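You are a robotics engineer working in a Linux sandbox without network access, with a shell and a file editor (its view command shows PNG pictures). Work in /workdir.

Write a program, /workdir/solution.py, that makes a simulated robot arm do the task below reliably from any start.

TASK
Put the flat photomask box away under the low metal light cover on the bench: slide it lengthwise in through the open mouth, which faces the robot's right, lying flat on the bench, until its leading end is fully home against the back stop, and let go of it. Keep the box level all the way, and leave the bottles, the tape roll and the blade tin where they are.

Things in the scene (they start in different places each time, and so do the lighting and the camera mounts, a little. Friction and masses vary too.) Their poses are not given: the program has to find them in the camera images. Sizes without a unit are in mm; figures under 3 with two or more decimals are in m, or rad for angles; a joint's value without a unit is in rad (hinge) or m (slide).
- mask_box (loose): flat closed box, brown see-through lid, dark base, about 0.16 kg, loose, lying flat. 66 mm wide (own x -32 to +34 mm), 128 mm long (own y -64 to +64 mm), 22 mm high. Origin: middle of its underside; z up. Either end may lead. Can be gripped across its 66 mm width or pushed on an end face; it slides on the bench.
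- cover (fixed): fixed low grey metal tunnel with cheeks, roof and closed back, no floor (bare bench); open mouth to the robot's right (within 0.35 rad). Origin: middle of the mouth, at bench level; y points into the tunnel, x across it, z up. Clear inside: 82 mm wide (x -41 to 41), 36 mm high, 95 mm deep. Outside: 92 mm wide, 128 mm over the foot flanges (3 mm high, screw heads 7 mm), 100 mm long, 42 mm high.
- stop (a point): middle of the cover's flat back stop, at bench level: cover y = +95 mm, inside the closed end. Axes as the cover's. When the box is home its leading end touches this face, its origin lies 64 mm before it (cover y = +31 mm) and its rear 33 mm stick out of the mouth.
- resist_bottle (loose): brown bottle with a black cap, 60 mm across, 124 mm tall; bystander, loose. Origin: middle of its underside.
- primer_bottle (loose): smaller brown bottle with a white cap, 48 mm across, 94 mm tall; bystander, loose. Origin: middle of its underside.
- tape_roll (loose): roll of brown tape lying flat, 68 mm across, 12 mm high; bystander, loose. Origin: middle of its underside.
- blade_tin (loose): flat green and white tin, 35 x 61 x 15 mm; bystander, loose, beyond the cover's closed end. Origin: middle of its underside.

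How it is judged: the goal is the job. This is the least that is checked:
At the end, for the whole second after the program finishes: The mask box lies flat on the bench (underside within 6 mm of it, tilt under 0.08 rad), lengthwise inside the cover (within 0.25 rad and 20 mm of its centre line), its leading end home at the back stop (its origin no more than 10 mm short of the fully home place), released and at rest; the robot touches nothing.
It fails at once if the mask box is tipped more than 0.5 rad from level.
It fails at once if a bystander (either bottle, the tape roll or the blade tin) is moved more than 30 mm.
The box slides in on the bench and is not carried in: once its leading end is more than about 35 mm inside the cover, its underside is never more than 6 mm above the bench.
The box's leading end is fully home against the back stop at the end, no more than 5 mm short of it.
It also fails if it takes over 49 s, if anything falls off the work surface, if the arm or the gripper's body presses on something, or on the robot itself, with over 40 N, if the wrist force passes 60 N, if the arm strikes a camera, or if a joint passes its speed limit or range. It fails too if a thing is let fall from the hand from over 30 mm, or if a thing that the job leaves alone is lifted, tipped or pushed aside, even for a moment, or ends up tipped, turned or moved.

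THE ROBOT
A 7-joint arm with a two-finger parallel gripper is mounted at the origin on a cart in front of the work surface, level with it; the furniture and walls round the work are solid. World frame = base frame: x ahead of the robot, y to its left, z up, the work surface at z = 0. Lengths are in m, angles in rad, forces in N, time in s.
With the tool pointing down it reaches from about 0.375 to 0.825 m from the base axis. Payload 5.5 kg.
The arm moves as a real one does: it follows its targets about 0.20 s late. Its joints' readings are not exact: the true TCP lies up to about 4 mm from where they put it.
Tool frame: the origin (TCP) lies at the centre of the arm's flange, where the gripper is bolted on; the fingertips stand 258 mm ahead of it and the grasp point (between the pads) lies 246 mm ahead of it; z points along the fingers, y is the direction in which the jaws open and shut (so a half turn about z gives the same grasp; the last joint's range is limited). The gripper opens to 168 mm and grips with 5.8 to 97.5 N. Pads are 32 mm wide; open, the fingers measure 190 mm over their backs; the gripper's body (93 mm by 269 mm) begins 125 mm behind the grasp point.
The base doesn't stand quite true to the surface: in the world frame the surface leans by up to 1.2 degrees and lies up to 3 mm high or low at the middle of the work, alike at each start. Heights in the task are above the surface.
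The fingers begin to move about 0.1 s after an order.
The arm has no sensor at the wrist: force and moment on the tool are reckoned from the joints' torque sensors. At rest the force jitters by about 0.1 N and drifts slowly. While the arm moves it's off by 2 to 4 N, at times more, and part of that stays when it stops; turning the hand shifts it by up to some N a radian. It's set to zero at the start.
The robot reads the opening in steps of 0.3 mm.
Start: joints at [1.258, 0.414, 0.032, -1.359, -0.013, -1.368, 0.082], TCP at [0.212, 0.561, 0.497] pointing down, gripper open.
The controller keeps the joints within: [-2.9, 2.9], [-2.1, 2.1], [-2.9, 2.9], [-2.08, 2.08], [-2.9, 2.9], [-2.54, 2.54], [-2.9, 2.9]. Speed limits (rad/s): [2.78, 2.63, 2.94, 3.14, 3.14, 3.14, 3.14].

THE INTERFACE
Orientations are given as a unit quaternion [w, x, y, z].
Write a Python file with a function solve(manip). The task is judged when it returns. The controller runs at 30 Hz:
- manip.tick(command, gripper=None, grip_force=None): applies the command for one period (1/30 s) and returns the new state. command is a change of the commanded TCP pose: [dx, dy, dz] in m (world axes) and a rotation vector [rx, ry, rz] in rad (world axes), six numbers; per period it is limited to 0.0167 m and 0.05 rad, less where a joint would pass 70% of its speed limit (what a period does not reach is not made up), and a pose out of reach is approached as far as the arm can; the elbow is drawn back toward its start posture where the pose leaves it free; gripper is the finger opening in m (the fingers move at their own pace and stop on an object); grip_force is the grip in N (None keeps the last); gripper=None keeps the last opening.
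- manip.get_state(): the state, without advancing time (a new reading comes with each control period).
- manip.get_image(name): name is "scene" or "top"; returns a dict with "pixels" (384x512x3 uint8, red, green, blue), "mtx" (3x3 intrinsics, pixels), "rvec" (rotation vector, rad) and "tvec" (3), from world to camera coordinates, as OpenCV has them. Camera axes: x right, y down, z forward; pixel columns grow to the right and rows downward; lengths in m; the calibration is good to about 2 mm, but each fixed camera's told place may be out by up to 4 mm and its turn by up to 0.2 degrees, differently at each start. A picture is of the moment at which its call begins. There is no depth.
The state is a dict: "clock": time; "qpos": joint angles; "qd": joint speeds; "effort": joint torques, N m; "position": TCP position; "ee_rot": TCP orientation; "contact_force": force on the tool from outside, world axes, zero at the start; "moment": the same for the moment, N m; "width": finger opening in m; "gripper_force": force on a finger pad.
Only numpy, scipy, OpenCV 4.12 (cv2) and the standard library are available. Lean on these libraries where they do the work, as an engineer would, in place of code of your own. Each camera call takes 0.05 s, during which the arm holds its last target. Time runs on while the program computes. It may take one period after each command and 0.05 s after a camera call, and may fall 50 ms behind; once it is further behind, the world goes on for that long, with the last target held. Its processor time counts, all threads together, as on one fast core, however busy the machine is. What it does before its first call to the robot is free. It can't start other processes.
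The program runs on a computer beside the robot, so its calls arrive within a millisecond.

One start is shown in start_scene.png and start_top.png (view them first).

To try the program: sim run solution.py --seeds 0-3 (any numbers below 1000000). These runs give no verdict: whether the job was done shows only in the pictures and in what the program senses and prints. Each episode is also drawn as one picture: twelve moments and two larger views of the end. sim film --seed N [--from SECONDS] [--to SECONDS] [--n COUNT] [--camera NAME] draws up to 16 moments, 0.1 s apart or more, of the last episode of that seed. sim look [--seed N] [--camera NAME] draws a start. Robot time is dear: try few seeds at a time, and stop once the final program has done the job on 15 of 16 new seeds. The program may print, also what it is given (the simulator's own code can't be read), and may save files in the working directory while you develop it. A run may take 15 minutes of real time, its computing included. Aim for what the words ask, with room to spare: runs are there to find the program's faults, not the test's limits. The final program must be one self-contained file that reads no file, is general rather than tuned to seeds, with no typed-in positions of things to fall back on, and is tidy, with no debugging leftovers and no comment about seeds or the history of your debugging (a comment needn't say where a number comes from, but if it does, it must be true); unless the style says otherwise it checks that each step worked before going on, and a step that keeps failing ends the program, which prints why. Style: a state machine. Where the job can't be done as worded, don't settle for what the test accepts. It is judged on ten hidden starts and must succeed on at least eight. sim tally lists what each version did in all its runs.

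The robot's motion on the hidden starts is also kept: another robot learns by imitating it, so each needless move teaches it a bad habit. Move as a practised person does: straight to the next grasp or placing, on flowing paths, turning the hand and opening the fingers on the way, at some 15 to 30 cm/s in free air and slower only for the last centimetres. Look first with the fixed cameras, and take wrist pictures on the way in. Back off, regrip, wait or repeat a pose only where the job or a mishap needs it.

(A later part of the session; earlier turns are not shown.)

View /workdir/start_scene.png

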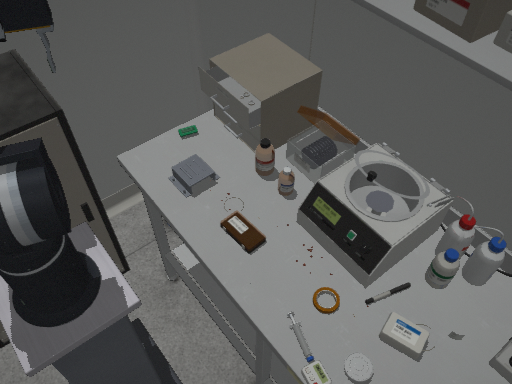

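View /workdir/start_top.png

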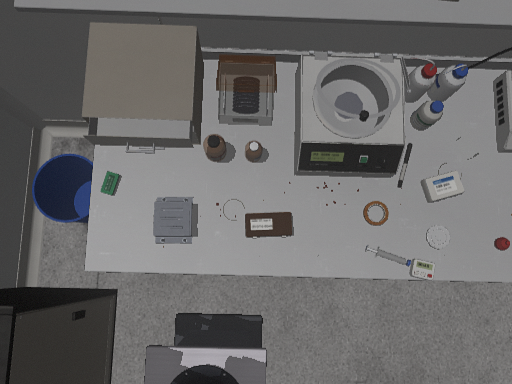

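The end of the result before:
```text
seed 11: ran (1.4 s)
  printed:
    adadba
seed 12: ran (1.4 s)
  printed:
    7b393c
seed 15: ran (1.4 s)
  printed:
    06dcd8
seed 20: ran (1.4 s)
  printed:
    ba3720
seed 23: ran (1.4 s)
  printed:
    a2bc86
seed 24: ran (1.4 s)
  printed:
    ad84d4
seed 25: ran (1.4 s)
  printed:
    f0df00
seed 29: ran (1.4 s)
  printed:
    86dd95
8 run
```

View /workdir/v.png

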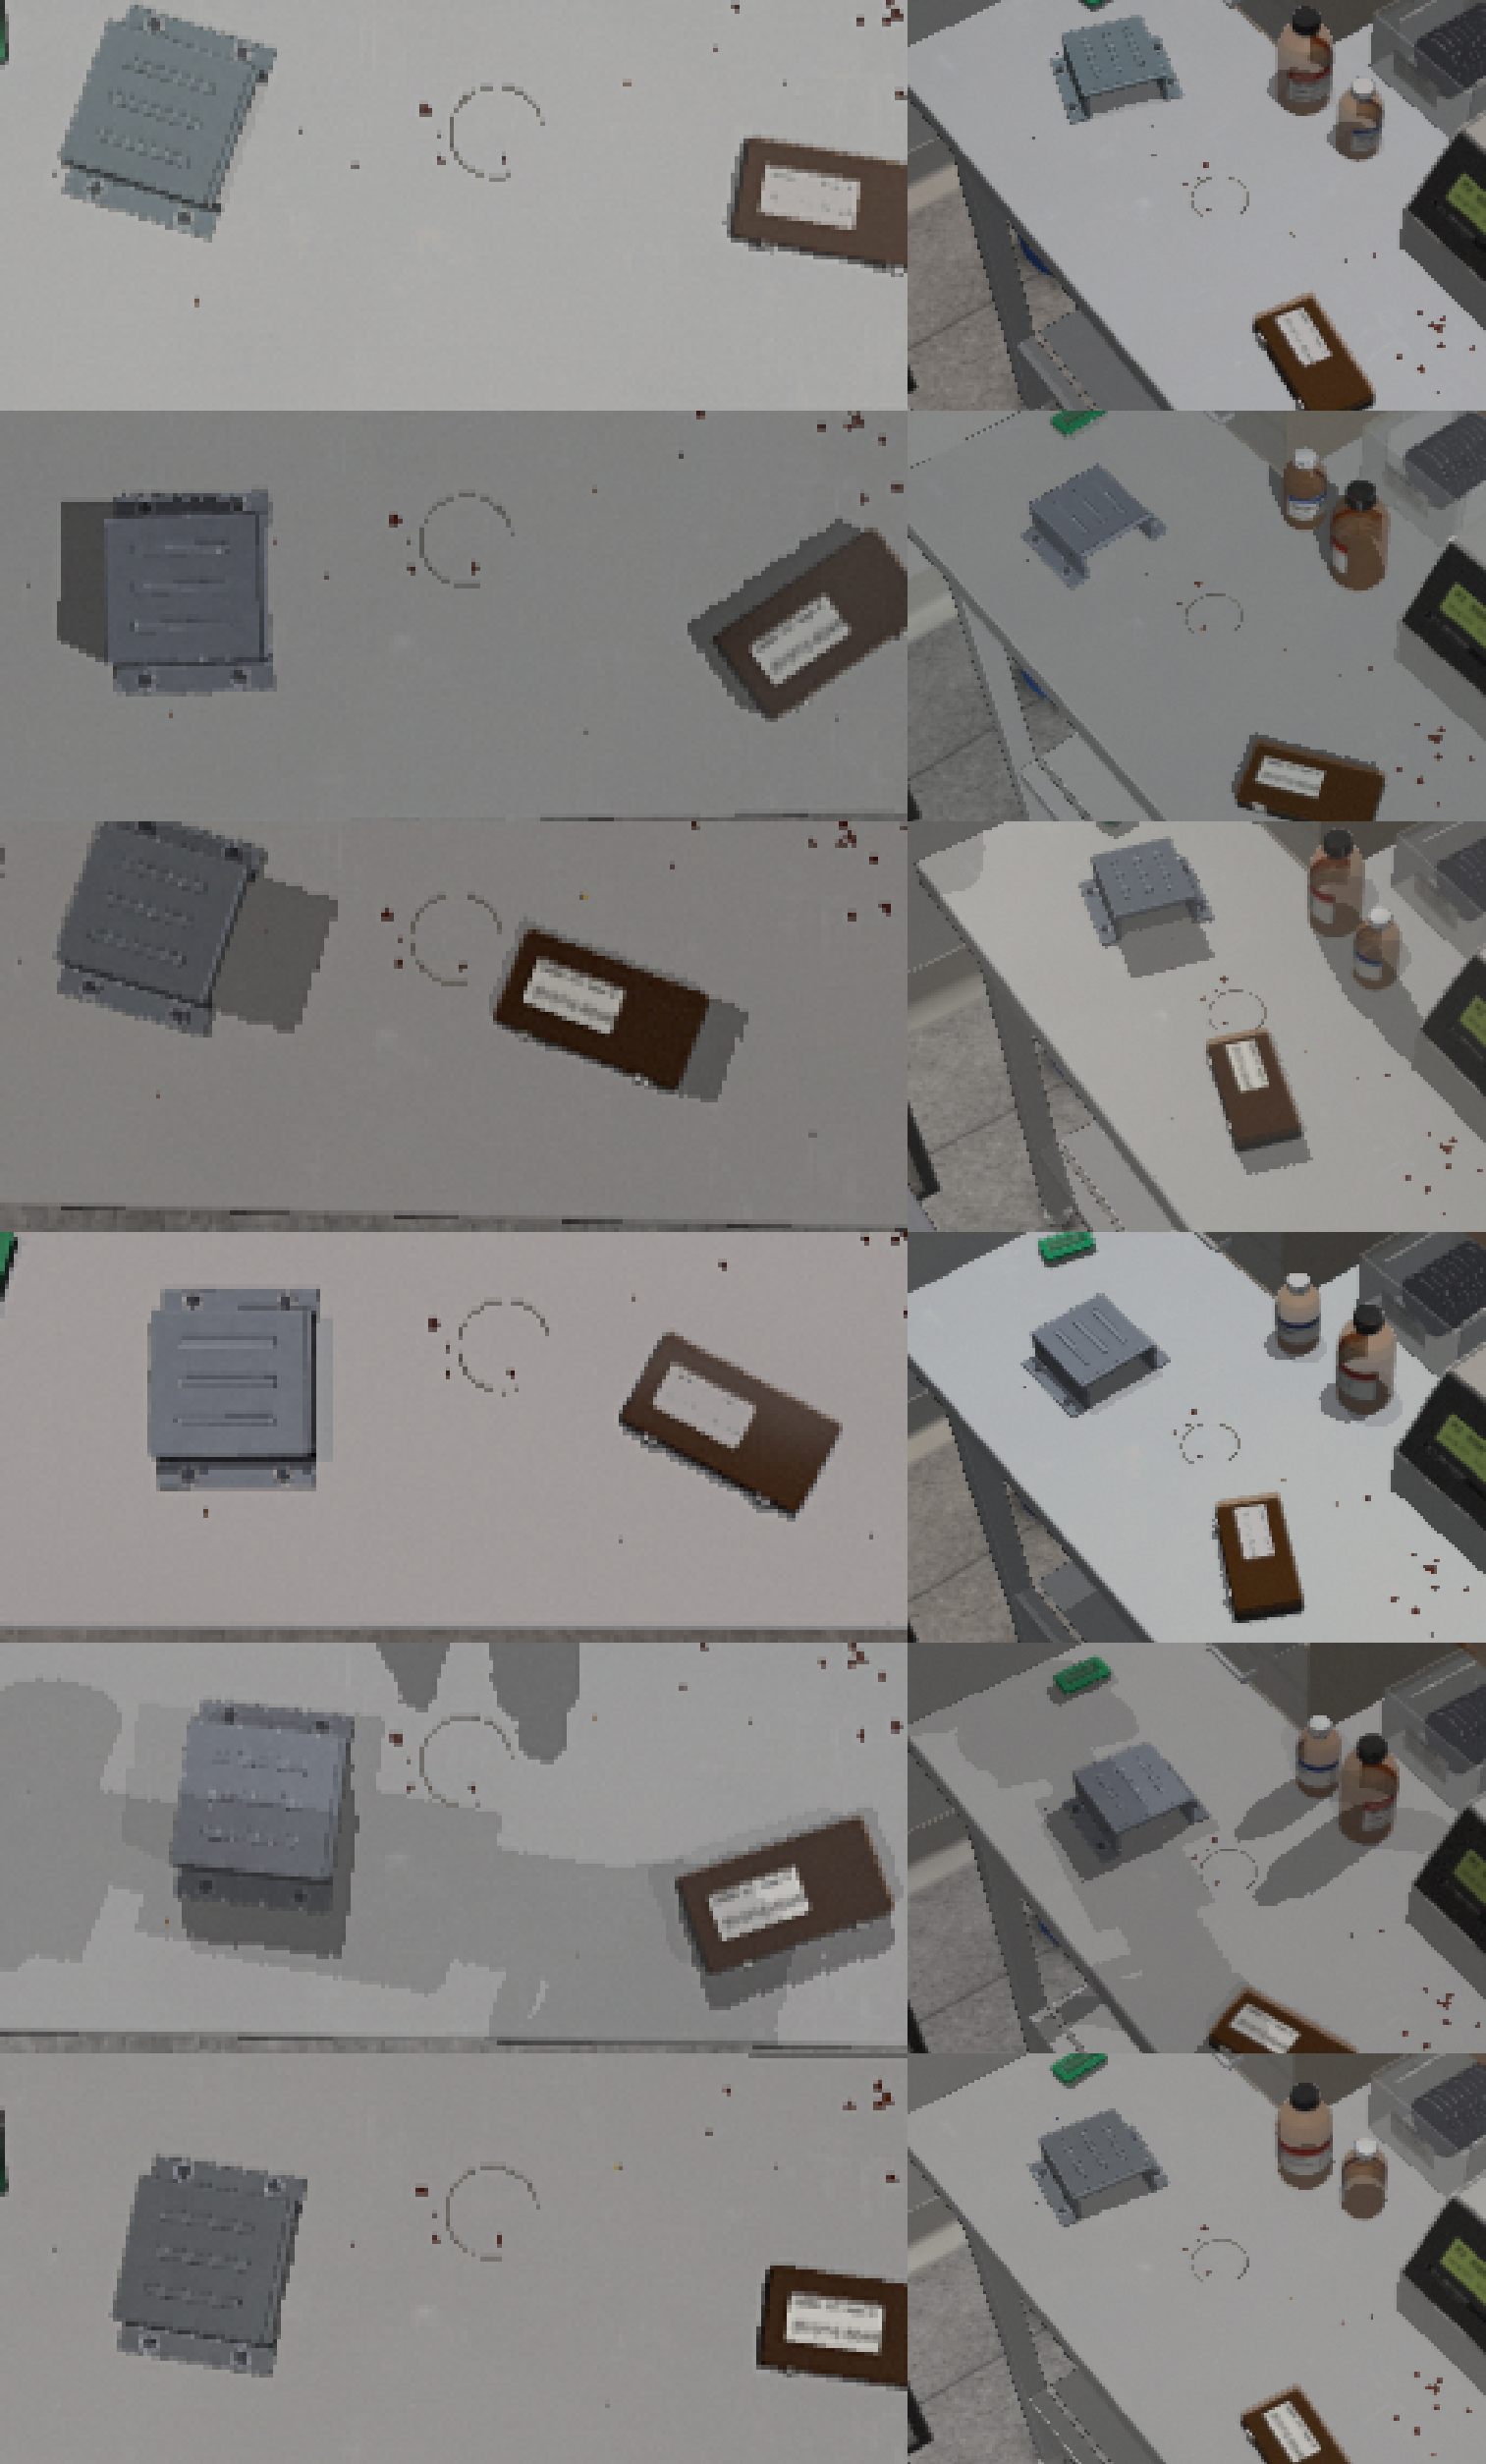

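```bash
cd /workdir; python3 - <<'E'
import re,os,pickle,cv2,numpy as np
ims=[]
for s in (0,1,2,3,11,12,15,20,23,24,25,29):
    d=pickle.load(open(f'data/s{s}.pkl','rb'))
    row=[]
    for n,sl in (('top',np.s_[150:280,110:370]),('scene',np.s_[140:270,130:330])):
        p=d[n]['pixels'].astype(np.float32)+8
        c=np.log(p[...,2]/p[...,0])[sl]; c-=np.median(c)
        row.append(cv2.resize(np.clip(128+c*700,0,255).astype(np.uint8),None,fx=2,fy=2,interpolation=cv2.INTER_NEAREST))
    ims.append(np.hstack(row))
cv2.imwrite('v.png',np.vstack([np.hstack(ims[i:i+2]) for i in range(0,12,2)]))
E
```

View /workdir/v.png

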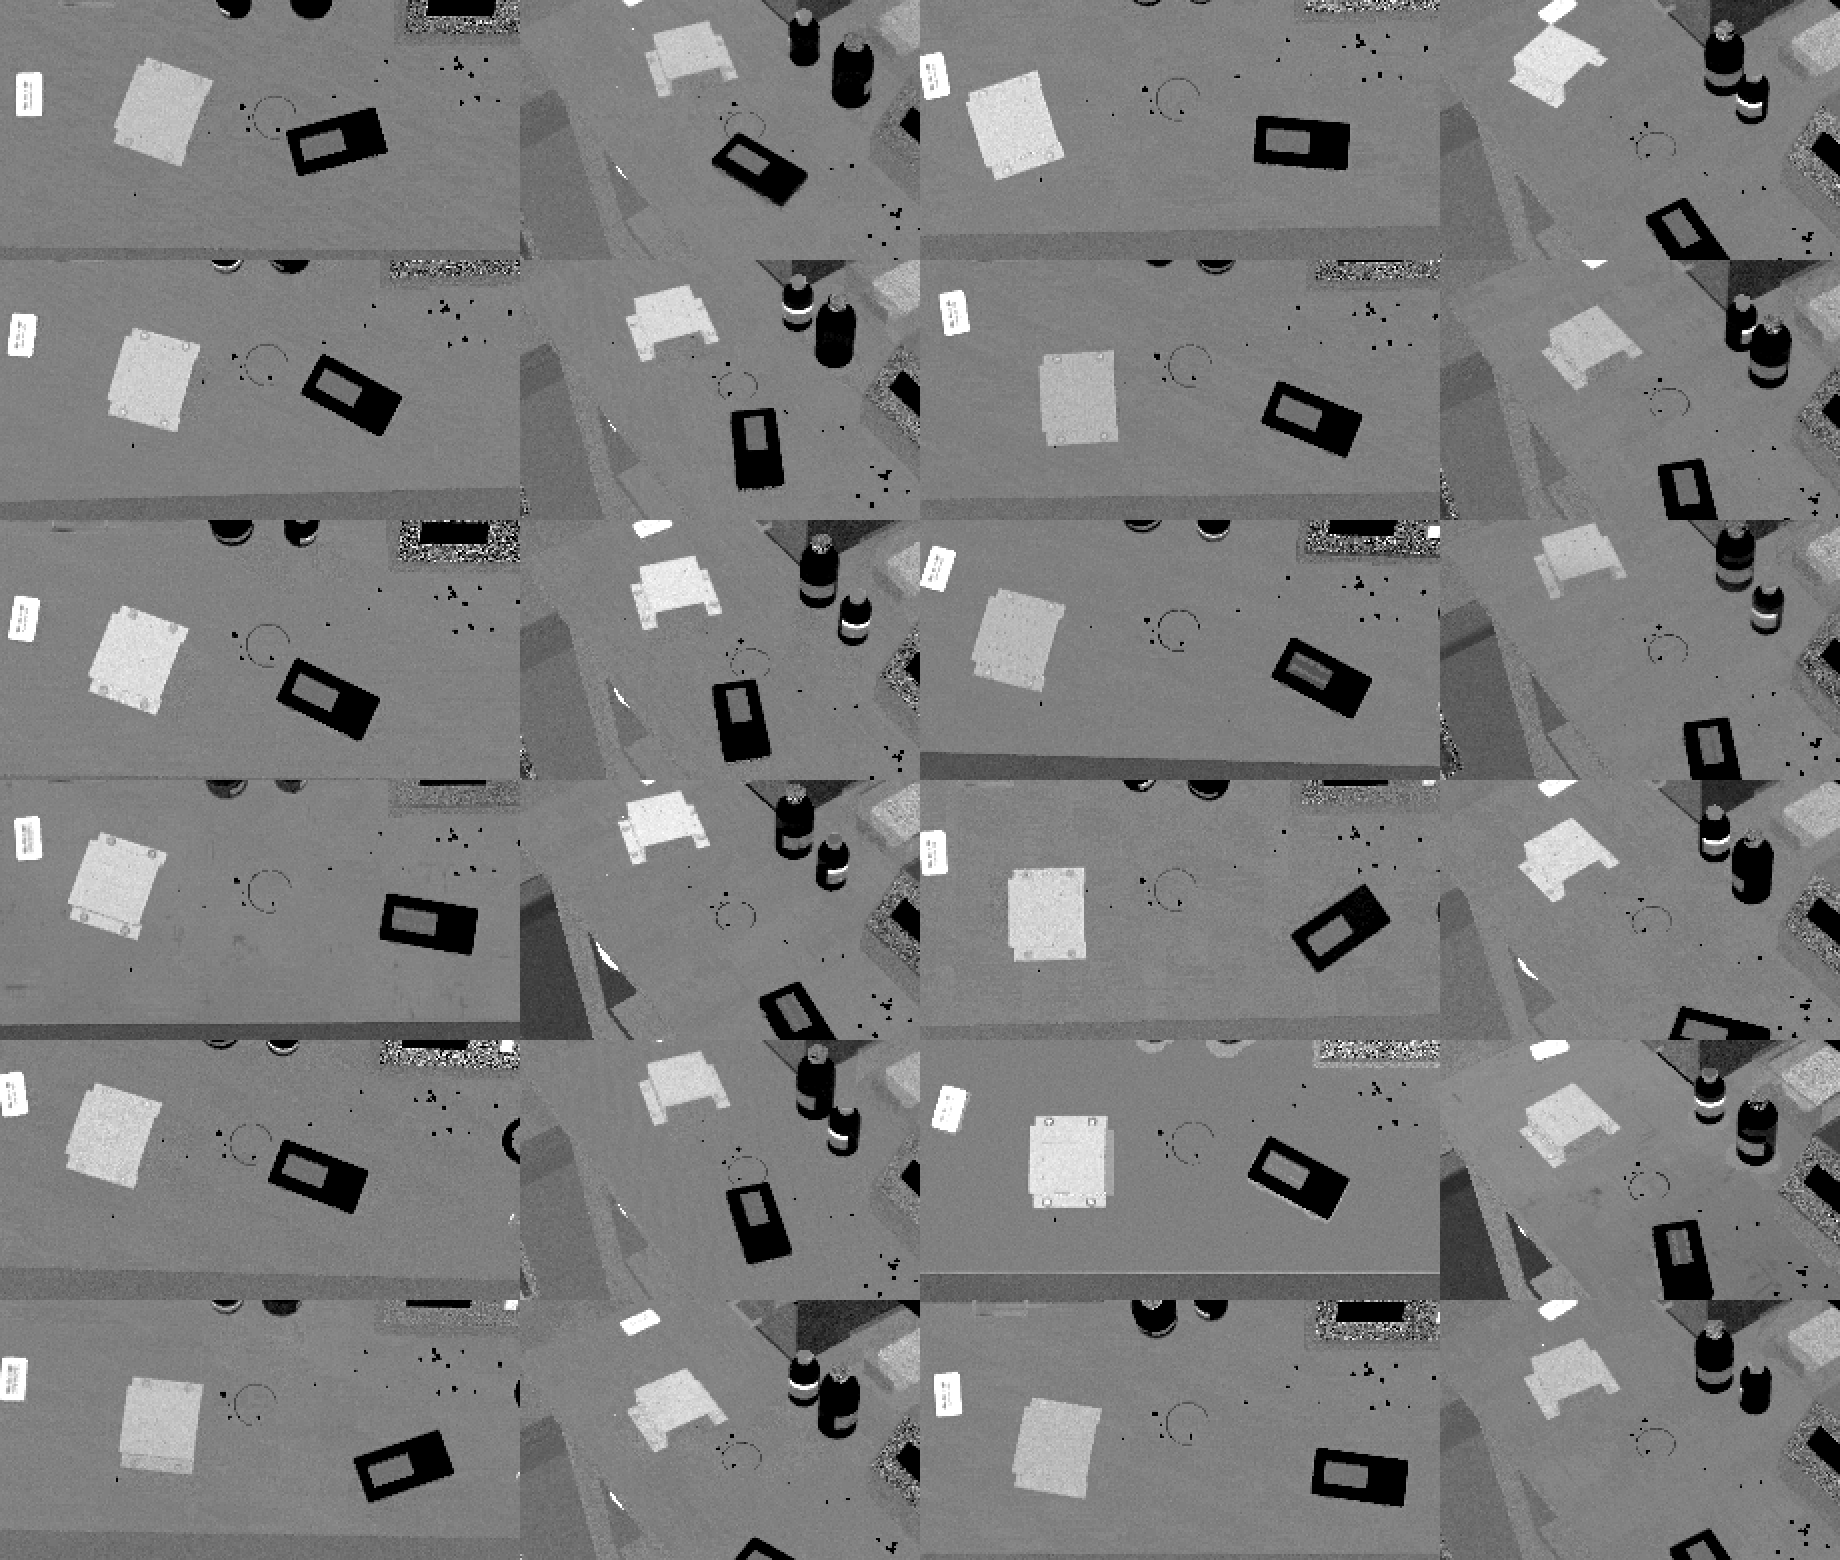

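```bash
cd /workdir; cat > vis.py <<'E'
import itertools
from dataclasses import dataclass
import cv2
import numpy as np
from scipy.optimize import least_squares

cv2.setNumThreads(1)

def cuboid(xs, ys, zs):
    return np.array(list(itertools.product(xs, ys, zs)), float) / 1000

@dataclass(frozen=True)
class Shape:
    name: str
    parts: tuple
    tint: int
    contrast: float
    middle: tuple
    area: float

LID = Shape("mask box", (cuboid((-32, 32), (-64, 64), (10, 22)),), -1, 0.12, (0, 0, 0.018), 0.064*0.128)
COVER = Shape("cover", (cuboid((-46, 46), (0, 100), (36, 42)), cuboid((-46, -41), (0, 100), (0, 42)),
    cuboid((41, 46), (0, 100), (0, 42)), cuboid((-46, 46), (95, 100), (0, 42)),
    cuboid((-64, -41), (0, 100), (0, 3)), cuboid((41, 64), (0, 100), (0, 3))), 1, 0.03, (0, 0.05, 0.025), 0.128*0.1)

def rot2(a):
    return np.array([[np.cos(a), -np.sin(a)], [np.sin(a), np.cos(a)]])

class View:
    def __init__(self, image):
        self.K = np.asarray(image["mtx"]); self.R = cv2.Rodrigues(np.asarray(image["rvec"], float))[0]
        self.t = np.asarray(image["tvec"], float).ravel()
        self.eye = -self.R.T @ self.t
        rgb = image["pixels"].astype(np.float32) + 8
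        self.blue = np.log(rgb[..., 2] / rgb[..., 0])
        self.blue -= np.median(self.blue[::4, ::4][rgb[::4, ::4, 1] > np.percentile(rgb[::4, ::4, 1], 70)])
    def project(self, p):
        q = (p @ self.R.T + self.t) @ self.K.T
        return q[..., :2] / q[..., 2:]
    def lift(self, uv, z):
        rays = np.c_[uv, np.ones(len(uv))] @ np.linalg.inv(self.K).T @ self.R
        return (self.eye + rays * ((z - self.eye[2]) / rays[:, 2:]))[:, :2]

def distance(view, parts, pose, z, pts):
    d = np.full(len(pts), np.inf)
    for part in parts:
        uv = view.project(np.c_[part[:, :2] @ rot2(pose[2]).T + pose[:2], part[:, 2] + z])
        hull = uv[cv2.convexHull(uv.astype(np.float32), returnPoints=False).ravel()]
        e = np.roll(hull, -1, 0) - hull
        n = np.c_[e[:, 1], -e[:, 0]] / np.linalg.norm(e, axis=1, keepdims=True)
        d = np.minimum(d, (pts @ n.T - (n * hull).sum(1)).max(1))
    return d

def outlines(view, shape):
    tint = shape.tint * view.blue
    mask = (cv2.GaussianBlur(tint, (0, 0), 0.8) > shape.contrast).astype(np.uint8)
    mask = cv2.morphologyEx(mask, cv2.MORPH_OPEN, np.ones((2, 2), np.uint8))
    for c in cv2.findContours(mask, cv2.RETR_EXTERNAL, cv2.CHAIN_APPROX_SIMPLE)[0]:
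        if cv2.contourArea(c) < 200: continue
        area = cv2.contourArea(view.lift(c[:, 0].astype(float), shape.middle[2]).astype(np.float32))
        if not 0.6 < area / shape.area < 2.2: continue
        x, y, w, h = cv2.boundingRect(c)
        x0, y0 = max(x - 5, 0), max(y - 5, 0)
        win = np.s_[y0:y + h + 5, x0:x + w + 5]
        level = np.median(tint[y:y+h, x:x+w][mask[y:y+h, x:x+w] > 0])
        base = np.median(tint[win][mask[win] == 0])
        fine = cv2.resize(np.minimum(tint[win], level), None, fx=4, fy=4, interpolation=cv2.INTER_LINEAR)
        m = cv2.morphologyEx((fine > (level + base) / 2).astype(np.uint8), cv2.MORPH_OPEN, np.ones((5, 5), np.uint8))
        cs = cv2.findContours(m, cv2.RETR_EXTERNAL, cv2.CHAIN_APPROX_NONE)[0]
        if cs:
            yield (max(cs, key=cv2.contourArea)[::4, 0] + 0.5) / 4 - 0.5 + (x0, y0), level - base

def fit(view, shape, pts, guess, z=0.0):
    r = least_squares(lambda p: distance(view, shape.parts, p, z, pts) - p[3], np.r_[guess, 0], loss="soft_l1", f_scale=0.4,
                      x_scale=[0.002, 0.002, 0.04, 1], ftol=1e-4, max_nfev=25)
    return r.x, np.mean(np.abs(r.fun))

def find(view, shape):
    out = []
    for pts, c in outlines(view, shape):
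        centre, size, ang = cv2.minAreaRect(view.lift(pts, shape.middle[2]).astype(np.float32))
        period = np.pi if shape is LID else np.pi / 2
        yaw = np.radians(ang) + (np.pi / 2 if size[0] > size[1] else 0)
        yaw = (yaw + period / 2) % period - period / 2
        p, e = fit(view, shape, pts, np.r_[centre - rot2(yaw) @ shape.middle[:2], yaw])
        out.append((e + 0.5*abs(p[3]), p, pts, c))
    return sorted(out, key=lambda o: o[0])
E
cat > t1.py <<'E'
import pickle,time,numpy as np,vis
from vis import *
np.set_printoptions(precision=2,suppress=True,linewidth=200)
for sh in (LID,COVER):
  for s in (0,1,2,3,11,12,15,20,23,24,25,29):
    d=pickle.load(open(f'data/s{s}.pkl','rb'))
    t=time.process_time()
    v=View(d['top']); o=find(v,sh); t=time.process_time()-t
    w=View(d['scene']); o2=find(w,sh)
    k=np.array([1e3,1e3,57.3,1])
    print(s,f'{t:.3f}',o[0][1]*k,np.array([x[0] for x in o]),round(o[0][3],3),'| scene-top',(o2[0][1]-o[0][1])*k,np.array([x[0] for x in o2]))
E
python3 t1.py
```

```text
0 0.054 [ 487.25 -144.02   15.66   -0.58] [0.45] 0.709 | scene-top [-3.22  1.42 -0.45 -0.36] [0.62 1.67 6.28]
1 0.023 [ 452.14 -222.31   -6.51   -0.68] [0.52] 0.703 | scene-top [ 2.85 -8.39  0.14 -0.44] [0.85 2.6 ]
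2 0.029 [ 475.17 -175.8   -30.59   -0.59] [0.47] 0.782 | scene-top [-6.26  1.44  0.37 -0.07] [0.86 1.4  1.44]
3 0.028 [ 442.01 -229.68  -23.24   -0.57] [0.45] 0.621 | scene-top [-2.1  -1.25 -0.09 -0.36] [0.89 3.05 8.46]
11 0.023 [ 439.09 -143.49  -25.34   -0.63] [0.48] 0.762 | scene-top [-1.7  -3.13 -0.05 -0.15] [0.83]
12 0.026 [ 456.46 -257.49  -26.64   -0.61] [0.46] 0.62 | scene-top [-0.98 -8.34  0.07 -0.35] [0.93 5.44]
15 0.030 [ 469.57 -272.43  -10.61   -0.65] [0.5] 0.314 | scene-top [-0.9  -6.83 -0.43 -0.52] [0.89]
20 0.026 [ 459.38 -291.66   33.32   -0.26] [0.39] 0.195 | scene-top [ 0.44  0.45 -0.15 -0.54] [0.63 2.22]
23 0.024 [ 476.07 -156.77  -19.53   -0.62] [0.46] 0.785 | scene-top [-1.86  1.76 -0.1  -0.08] [0.67 2.32 4.77 5.39]
24 0.026 [ 465.89 -197.29  -28.44   -0.66] [0.52] 0.343 | scene-top [ -3.79 -10.72   0.93  -1.19] [2.82 5.1 ]
25 0.026 [ 433.55 -267.25   19.85   -0.43] [0.49] 0.303 | scene-top [-3.29 -6.24 -0.59 -0.79] [0.82 3.3 ]
29 0.030 [ 442.38 -293.49   -8.22   -0.68] [0.56] 0.7 | scene-top [ 4.38 -9.09 -0.25 -0.3 ] [0.8]
0 0.317 [512.6   46.35 -19.62  -0.25] [ 0.31  5.92 18.09] 0.089 | scene-top [-3.76  2.33 -0.4  -0.17] [0.41 1.74]
1 0.170 [500.75 118.41  17.86  -0.31] [0.38 5.94] 0.122 | scene-top [ 361.18 -249.69  -18.9    -1.8 ] [1.77 2.68]
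2 0.142 [492.41  50.21 -16.53  -0.26] [0.39 5.92] 0.104 | scene-top [-5.2   3.11 -0.07 -0.16] [0.36 1.74]
3 0.190 [479.2   39.37   3.1   -0.25] [0.36 5.89] 0.074 | scene-top [-0.77  0.09 -0.31 -0.31] [0.45 1.9 ]
11 0.141 [475.94  67.88 -18.95  -0.33] [0.43 5.95] 0.13 | scene-top [-0.57 -1.48 -0.24 -0.14] [0.4  1.77]
12 0.638 [489.08 116.02 -13.11  -0.32] [ 0.39  5.9   6.84 17.95] 0.077 | scene-top [ 0.26 -5.87  0.19 -0.41] [0.83 1.9 ]
15 0.430 [511.31 103.47 -18.35  -0.5 ] [ 1.    5.94 14.54] 0.111 | scene-top [ 2.71 -3.61 -0.27  0.04] [ 0.43  1.85 16.8 ]
20 0.572 [488.65  61.08   0.8   -0.2 ] [ 0.31  3.86  5.95 16.12] 0.111 | scene-top [ 2.    1.76 -0.26 -0.18] [0.33 1.79]
23 0.160 [514.3   81.15 -15.77  -0.27] [0.35 6.01] 0.11 | scene-top [-2.11  2.84 -0.02 -0.17] [0.39 1.74]
24 0.515 [489.47  65.01   0.35  -0.42] [ 1.09  4.76  4.9   5.81 19.92] 0.135 | scene-top [ 354.94 -188.4    -1.19    0.1 ] [1.63 4.48]
25 0.163 [480.04  17.81  -5.27  -0.35] [0.53 6.  ] 0.09 | scene-top [-0.42 -4.77 -0.5  -0.14] [0.43 1.84]
29 0.184 [474.23  70.65  -9.45  -0.32] [0.37 5.87] 0.084 | scene-top [ 7.96 -4.52 -0.2  -0.08] [0.37 1.67]
```

```bash
cd /workdir; cat > t2.py <<'E'
import pickle,time,numpy as np,vis
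from vis import *
ims=[]
for s,n,sh in ((15,'top',COVER),(24,'top',COVER),(25,'top',COVER),(12,'scene',COVER),(24,'scene',LID),(0,'top',LID),(24,'top',LID),(1,'scene',LID)):
    d=pickle.load(open(f'data/s{s}.pkl','rb')); v=View(d[n]); o=find(v,sh)[0]
    c=o[2].mean(0).astype(int)-36
    for im in (d[n]['pixels'][:,:,::-1],cv2.cvtColor(np.clip(128+v.blue*500,0,255).astype(np.uint8),cv2.COLOR_GRAY2BGR)):
        im=cv2.resize(im[c[1]:c[1]+72,c[0]:c[0]+72],None,fx=6,fy=6,interpolation=cv2.INTER_NEAREST)
        for p in o[2]: cv2.circle(im,tuple(((p-c+.5)*6).astype(int).tolist()),1,(0,0,255),-1)
        for part in sh.parts:
            uv=v.project(np.c_[part[:, :2] @ rot2(o[1][2]).T + o[1][:2], part[:, 2]])
            cv2.polylines(im,[cv2.convexHull(((uv-c+.5)*6).astype(np.int32))],True,(0,255,0),1)
        ims.append(im)
cv2.imwrite('v.png',np.vstack([np.hstack(ims[i:i+4]) for i in range(0,16,4)]))
E
python3 t2.py
```

View /workdir/v.png

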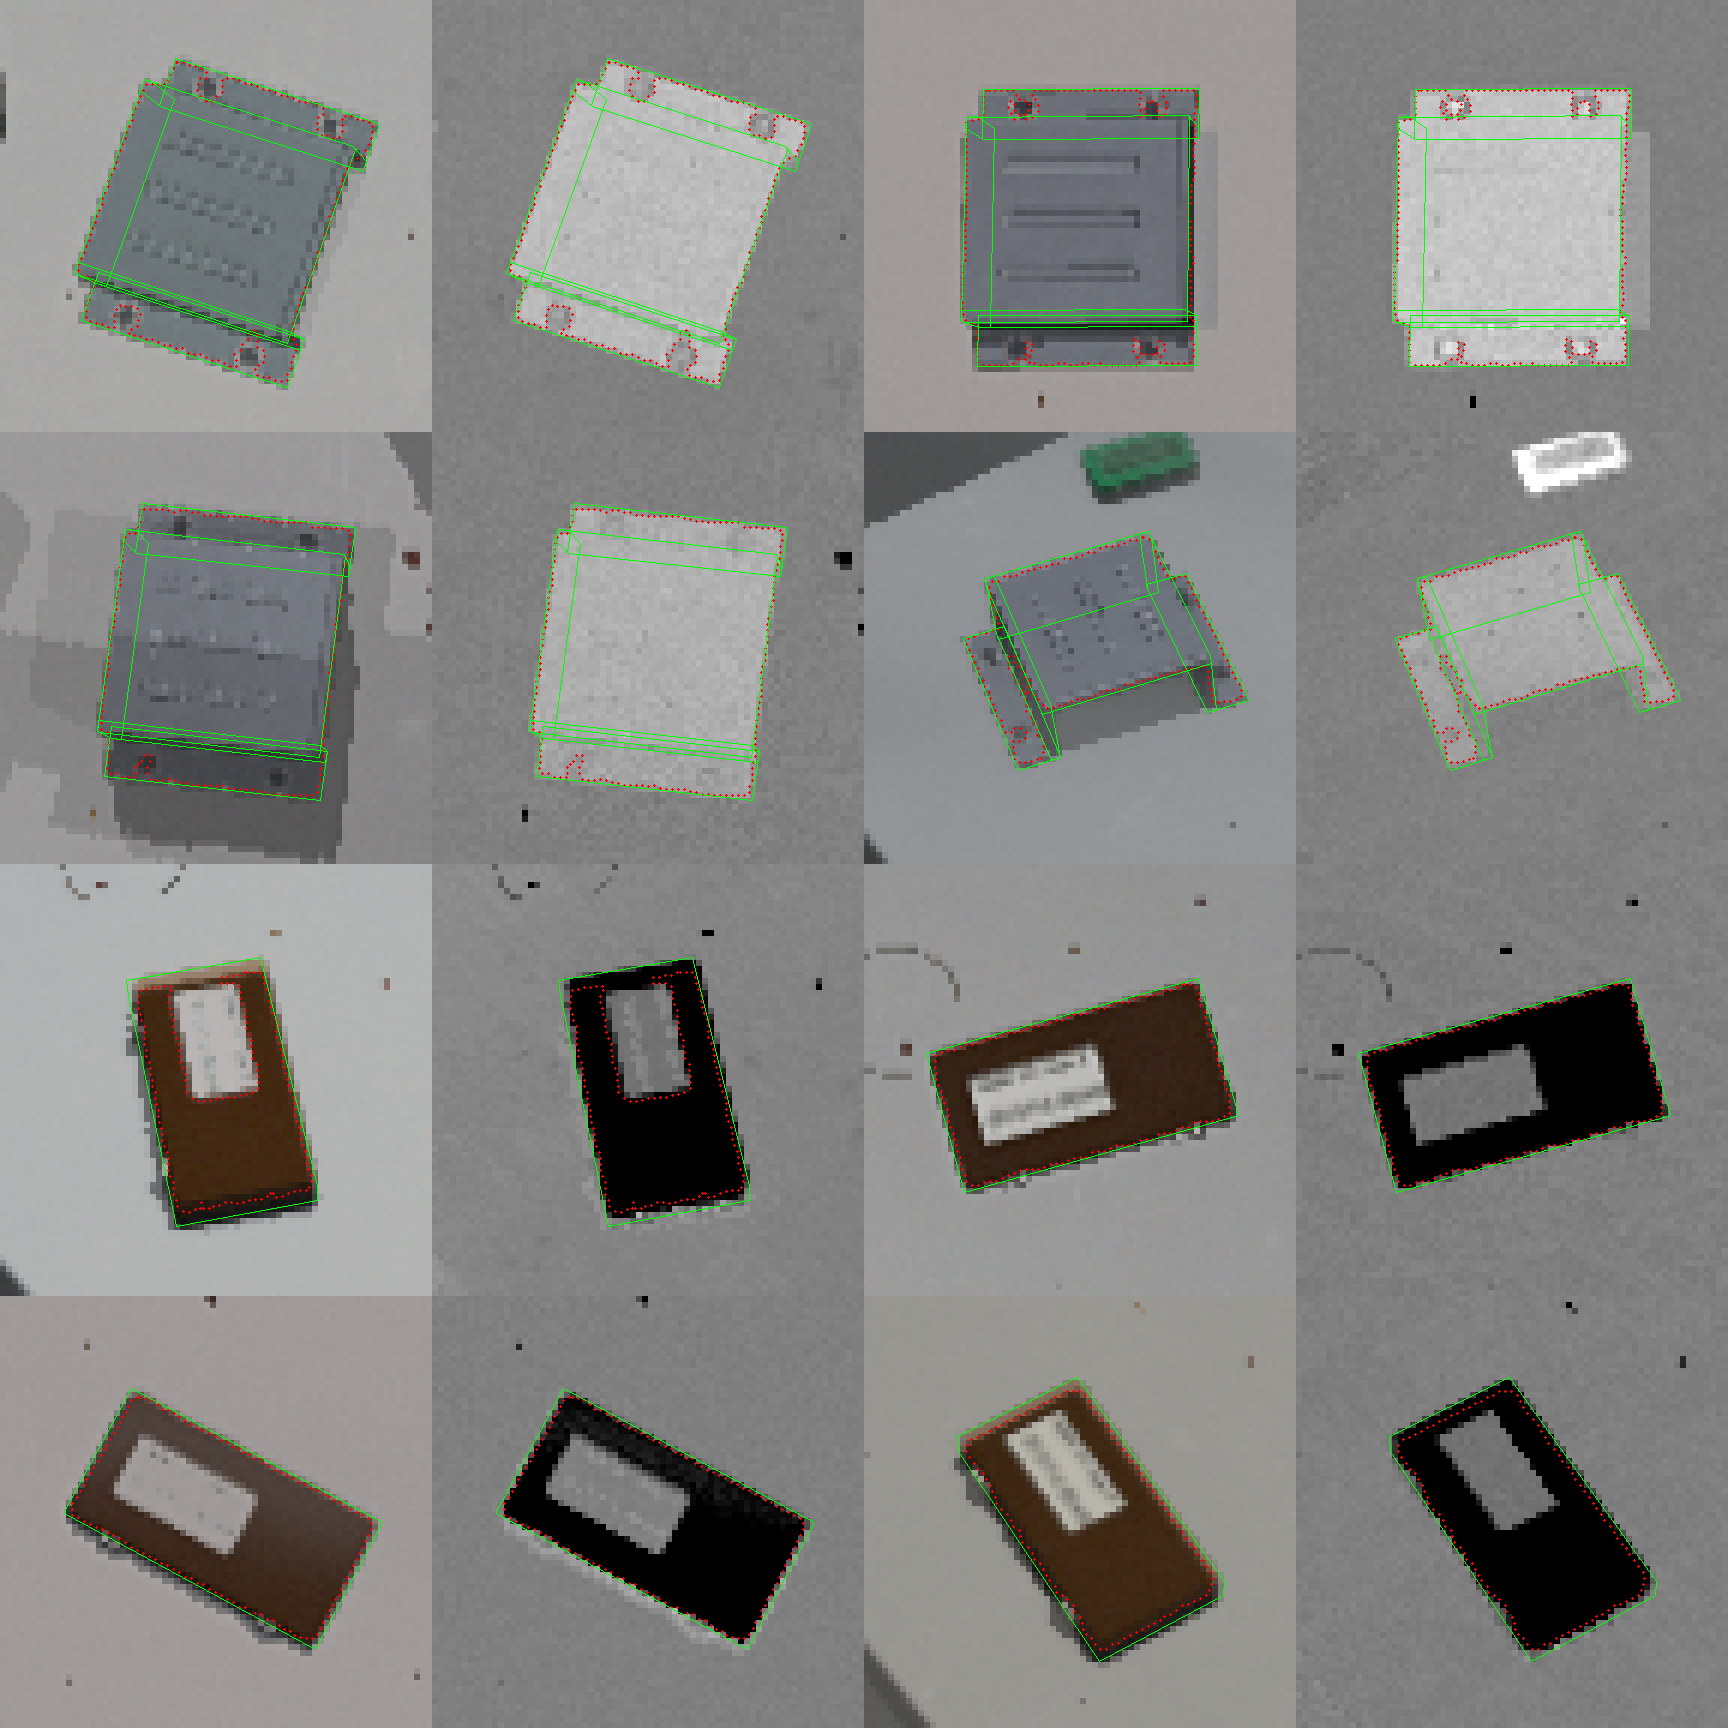

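```bash
cd /workdir; python3 - <<'E'
s=open('vis.py').read()
s=s.replace("level = np.median(tint[y:y+h, x:x+w][mask[y:y+h, x:x+w] > 0])","level = min(np.median(tint[y:y+h, x:x+w][mask[y:y+h, x:x+w] > 0]), 0.3)")
s=s.replace("""        m = cv2.morphologyEx((fine > (level + base) / 2).astype(np.uint8), cv2.MORPH_OPEN, np.ones((5, 5), np.uint8))
""","""        disc = cv2.getStructuringElement(cv2.MORPH_ELLIPSE, (9, 9))
        m = cv2.morphologyEx((fine > 0.45*level + 0.55*base).astype(np.uint8), cv2.MORPH_CLOSE, disc)
""")
s=s.replace("        period =","""        if not (0.3<np.hypot(*centre)<0.825 and centre[0]>0.3 and 0.115<max(size)<0.16 and min(size)>0.055): continue
        period =""")
open('vis.py','w').write(s)
E
sed -i "s/o2=find(w,sh)/o2=find(w,sh) or o/" t1.py; python3 t1.py
cat > probe_body.py <<'E'
import pickle
from scipy.spatial.transform import Rotation as Rot
def solve(manip):
    log=[];imgs=[]
    v=View(manip.get_image('top')); box=find(v,LID)[0][1]; cov=find(v,COVER)[0][1]
    s=manip.get_state()
    def q2r(q): return Rot.from_quat(q,scalar_first=True)
    C={'p':s['position'].copy(),'R':q2r(s['ee_rot']),'s':s}
    def down(yaw): return Rot.from_matrix(np.array([[-np.sin(yaw),np.cos(yaw),0],[np.cos(yaw),np.sin(yaw),0],[0,0,-1]]).T)
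    def go(x,tag,**k):
        R=down(x[3]); p=x[:3]+[0,0,.258]
        s=manip.tick(np.r_[p-C['p'],(R*C['R'].inv()).as_rotvec()],**k); C.update(p=p,R=R,s=s,x=x.copy())
        log.append((tag,x.copy(),s)); return s
    m=C['R'].as_matrix(); C['x']=np.r_[C['p']-[0,0,.258],np.arctan2(m[1,1],m[0,1])]
    def move(b,T,tag,**k):
        a=C['x'].copy(); n=int(T*30)
        for i in range(1,n+1):
            u=i/n; go(a+(b-a)*(3*u*u-2*u**3),tag,**k)
    def hold(T,tag,**k): move(C['x'].copy(),T,tag,**k)
    def snap(): imgs.append((C['s'],manip.get_image('top'),manip.get_image('scene')))
    def touch(tag,lim=6):
        f0=C['s']['contact_force'][2]
        while C['s']['contact_force'][2]-f0<lim and C['x'][2]>-0.015: go(C['x']-[0,0,.008/30,0],tag)
    g=box[:2]+rot2(box[2])@[0,-.054]
    move(np.r_[g,.07,box[2]],3.5,'fly',gripper=.1)
    move(np.r_[g,.014,box[2]],.7,'down'); hold(.4,'h'); touch('touch'); hold(.4,'h')
    z=C['s']['position'][2]-.258
    move(np.r_[g,z+.004,box[2]],.3,'up'); hold(.3,'h'); hold(1.2,'close',gripper=0.04,grip_force=40); snap()
    move(C['x']+[0,0,.012,0],.4,'lift'); hold(.4,'h')
    def at(y,z): return np.r_[cov[:2]+rot2(cov[2])@[0,y-.118],z,cov[2]]
    move(at(-.02,z+.016),1.2,'carry'); hold(.5,'h'); snap()
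    touch('touch2'); hold(.5,'h'); snap()
    z=C['x'][2]+.0015
    move(at(-.02,z),.2,'u');hold(.4,'h')
    f0=C['s']['contact_force']; y=-.02; ax=np.r_[rot2(cov[2])@[0,1],0]
    while y<.11 and -(C['s']['contact_force']-f0)@ax<12:
        y+=(.06 if y<.075 else .015)/30; go(at(y,z),'in')
    hold(.5,'h'); snap(); hold(.7,'open',gripper=.09); move(C['x']+[0,0,.08,0],.8,'away'); hold(.3,'h');snap()
    pickle.dump((box,cov,log,imgs),open('/workdir/data/probe.pkl','wb'))
E
cat vis.py probe_body.py > probe.py; sim run probe.py --seeds 0
```

```text
0 0.048 [ 487.24 -143.76   15.48   -0.3 ] [0.31] 0.3 | scene-top [-3.49  0.56 -0.33 -0.37] [0.5  1.58]
1 0.027 [ 452.11 -222.48   -6.16   -0.37] [0.36] 0.299 | scene-top [ 3.41 -7.11 -0.36  0.15] [0.35]
2 0.028 [ 475.27 -175.59  -30.56   -0.24] [0.28] 0.297 | scene-top [-6.07  1.29 -0.07  0.11] [0.31 1.43]
3 0.023 [ 442.05 -229.62  -23.14   -0.34] [0.34] 0.3 | scene-top [-1.42 -0.72 -0.25  0.15] [0.34]
11 0.030 [ 439.23 -143.33  -25.47   -0.28] [0.3] 0.3 | scene-top [-1.05 -2.69 -0.22  0.11] [0.33]
12 0.026 [ 456.43 -257.79  -26.39   -0.34] [0.33] 0.303 | scene-top [-0.24 -7.97 -0.42  0.14] [0.35]
15 0.031 [ 469.57 -272.42  -10.6    -0.57] [0.46] 0.3 | scene-top [-0.46 -6.06 -0.59  0.4 ] [0.33]
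20 0.022 [ 459.49 -291.66   33.35   -0.19] [0.36] 0.195 | scene-top [ 0.59  0.56 -0.03 -0.02] [0.37 2.13]
23 0.025 [ 476.08 -156.6   -19.5    -0.28] [0.28] 0.3 | scene-top [-2.02  1.21 -0.06 -0.1 ] [0.44]
24 0.028 [ 466.13 -197.27  -28.39   -0.51] [0.45] 0.299 | scene-top [ -2.04 -10.07  -0.21   0.23] [0.4]
25 0.032 [ 433.41 -267.12   19.96   -0.34] [0.45] 0.299 | scene-top [-2.35 -5.92 -0.66  0.06] [0.4  3.05]
29 0.034 [ 442.33 -293.61   -8.     -0.44] [0.42] 0.294 | scene-top [ 4.98 -8.24 -0.55  0.25] [0.34]
0 0.073 [512.6   46.32 -19.62  -0.15] [0.27] 0.089 | scene-top [-3.69  2.35 -0.35 -0.18] [0.35]
1 0.070 [500.7  118.39  17.89  -0.24] [0.34] 0.122 | scene-top [0. 0. 0. 0.] [0.34]
2 0.065 [492.48  50.17 -16.47  -0.18] [0.28] 0.104 | scene-top [-5.27  3.12 -0.1  -0.16] [0.31]
3 0.066 [479.22  39.41   3.13  -0.17] [0.33] 0.074 | scene-top [-0.62  0.01 -0.06 -0.29] [0.4]
11 0.063 [475.72  68.   -19.11  -0.22] [0.31] 0.13 | scene-top [-0.33 -1.63  0.04 -0.15] [0.34]
12 0.075 [489.11 116.03 -13.18  -0.21] [0.31] 0.077 | scene-top [-0.06 -5.87  0.04 -0.33] [0.57]
15 0.069 [511.48 103.28 -18.28  -0.27] [0.33] 0.111 | scene-top [ 2.54 -3.24 -0.41 -0.06] [0.38]
20 0.075 [488.63  61.14   0.78  -0.11] [0.26] 0.111 | scene-top [ 2.08  1.78 -0.17 -0.2 ] [0.3]
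23 0.076 [514.13  81.17 -15.93  -0.18] [0.29] 0.11 | scene-top [-1.86  2.83  0.18 -0.17] [0.33]
24 0.069 [489.08  64.39   0.18  -0.09] [0.42] 0.135 | scene-top [0. 0. 0. 0.] [0.42]
25 0.063 [480.01  17.81  -5.22  -0.23] [0.34] 0.09 | scene-top [-0.42 -4.61 -0.49 -0.18] [0.36]
29 0.074 [474.22  70.6   -9.42  -0.24] [0.32] 0.084 | scene-top [ 7.94 -4.44 -0.25 -0.07] [0.32]
seed 0: stopped at 6.97 s: the force at the wrist passed 60 N (6.97 s)
  peaks (forces smoothed over 0.04 s; joint_speed as a share of its limit): {'wrist_N': 61.74, 'joint_speed': 0.39}
seed 0 drawn, picture: /workdir/pics/film_13_0.png
1 run
```

View /workdir/pics/film_13_0.png

```bash
cd /workdir; ls data
```

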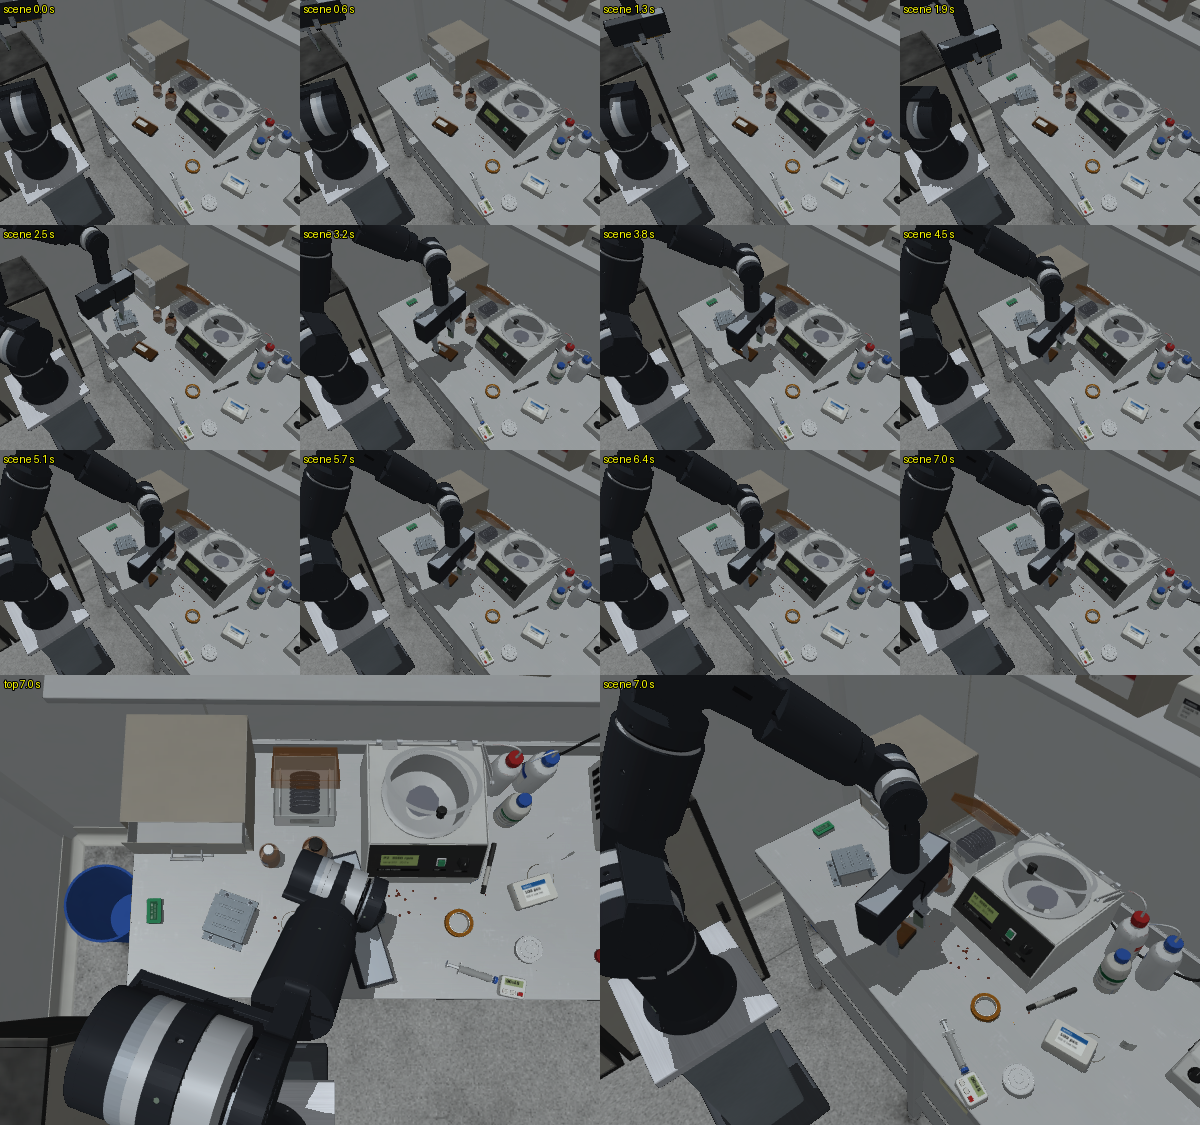

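```text
s0.pkl
s1.pkl
s11.pkl
s12.pkl
s15.pkl
s2.pkl
s20.pkl
s23.pkl
s24.pkl
s25.pkl
s29.pkl
s3.pkl
```

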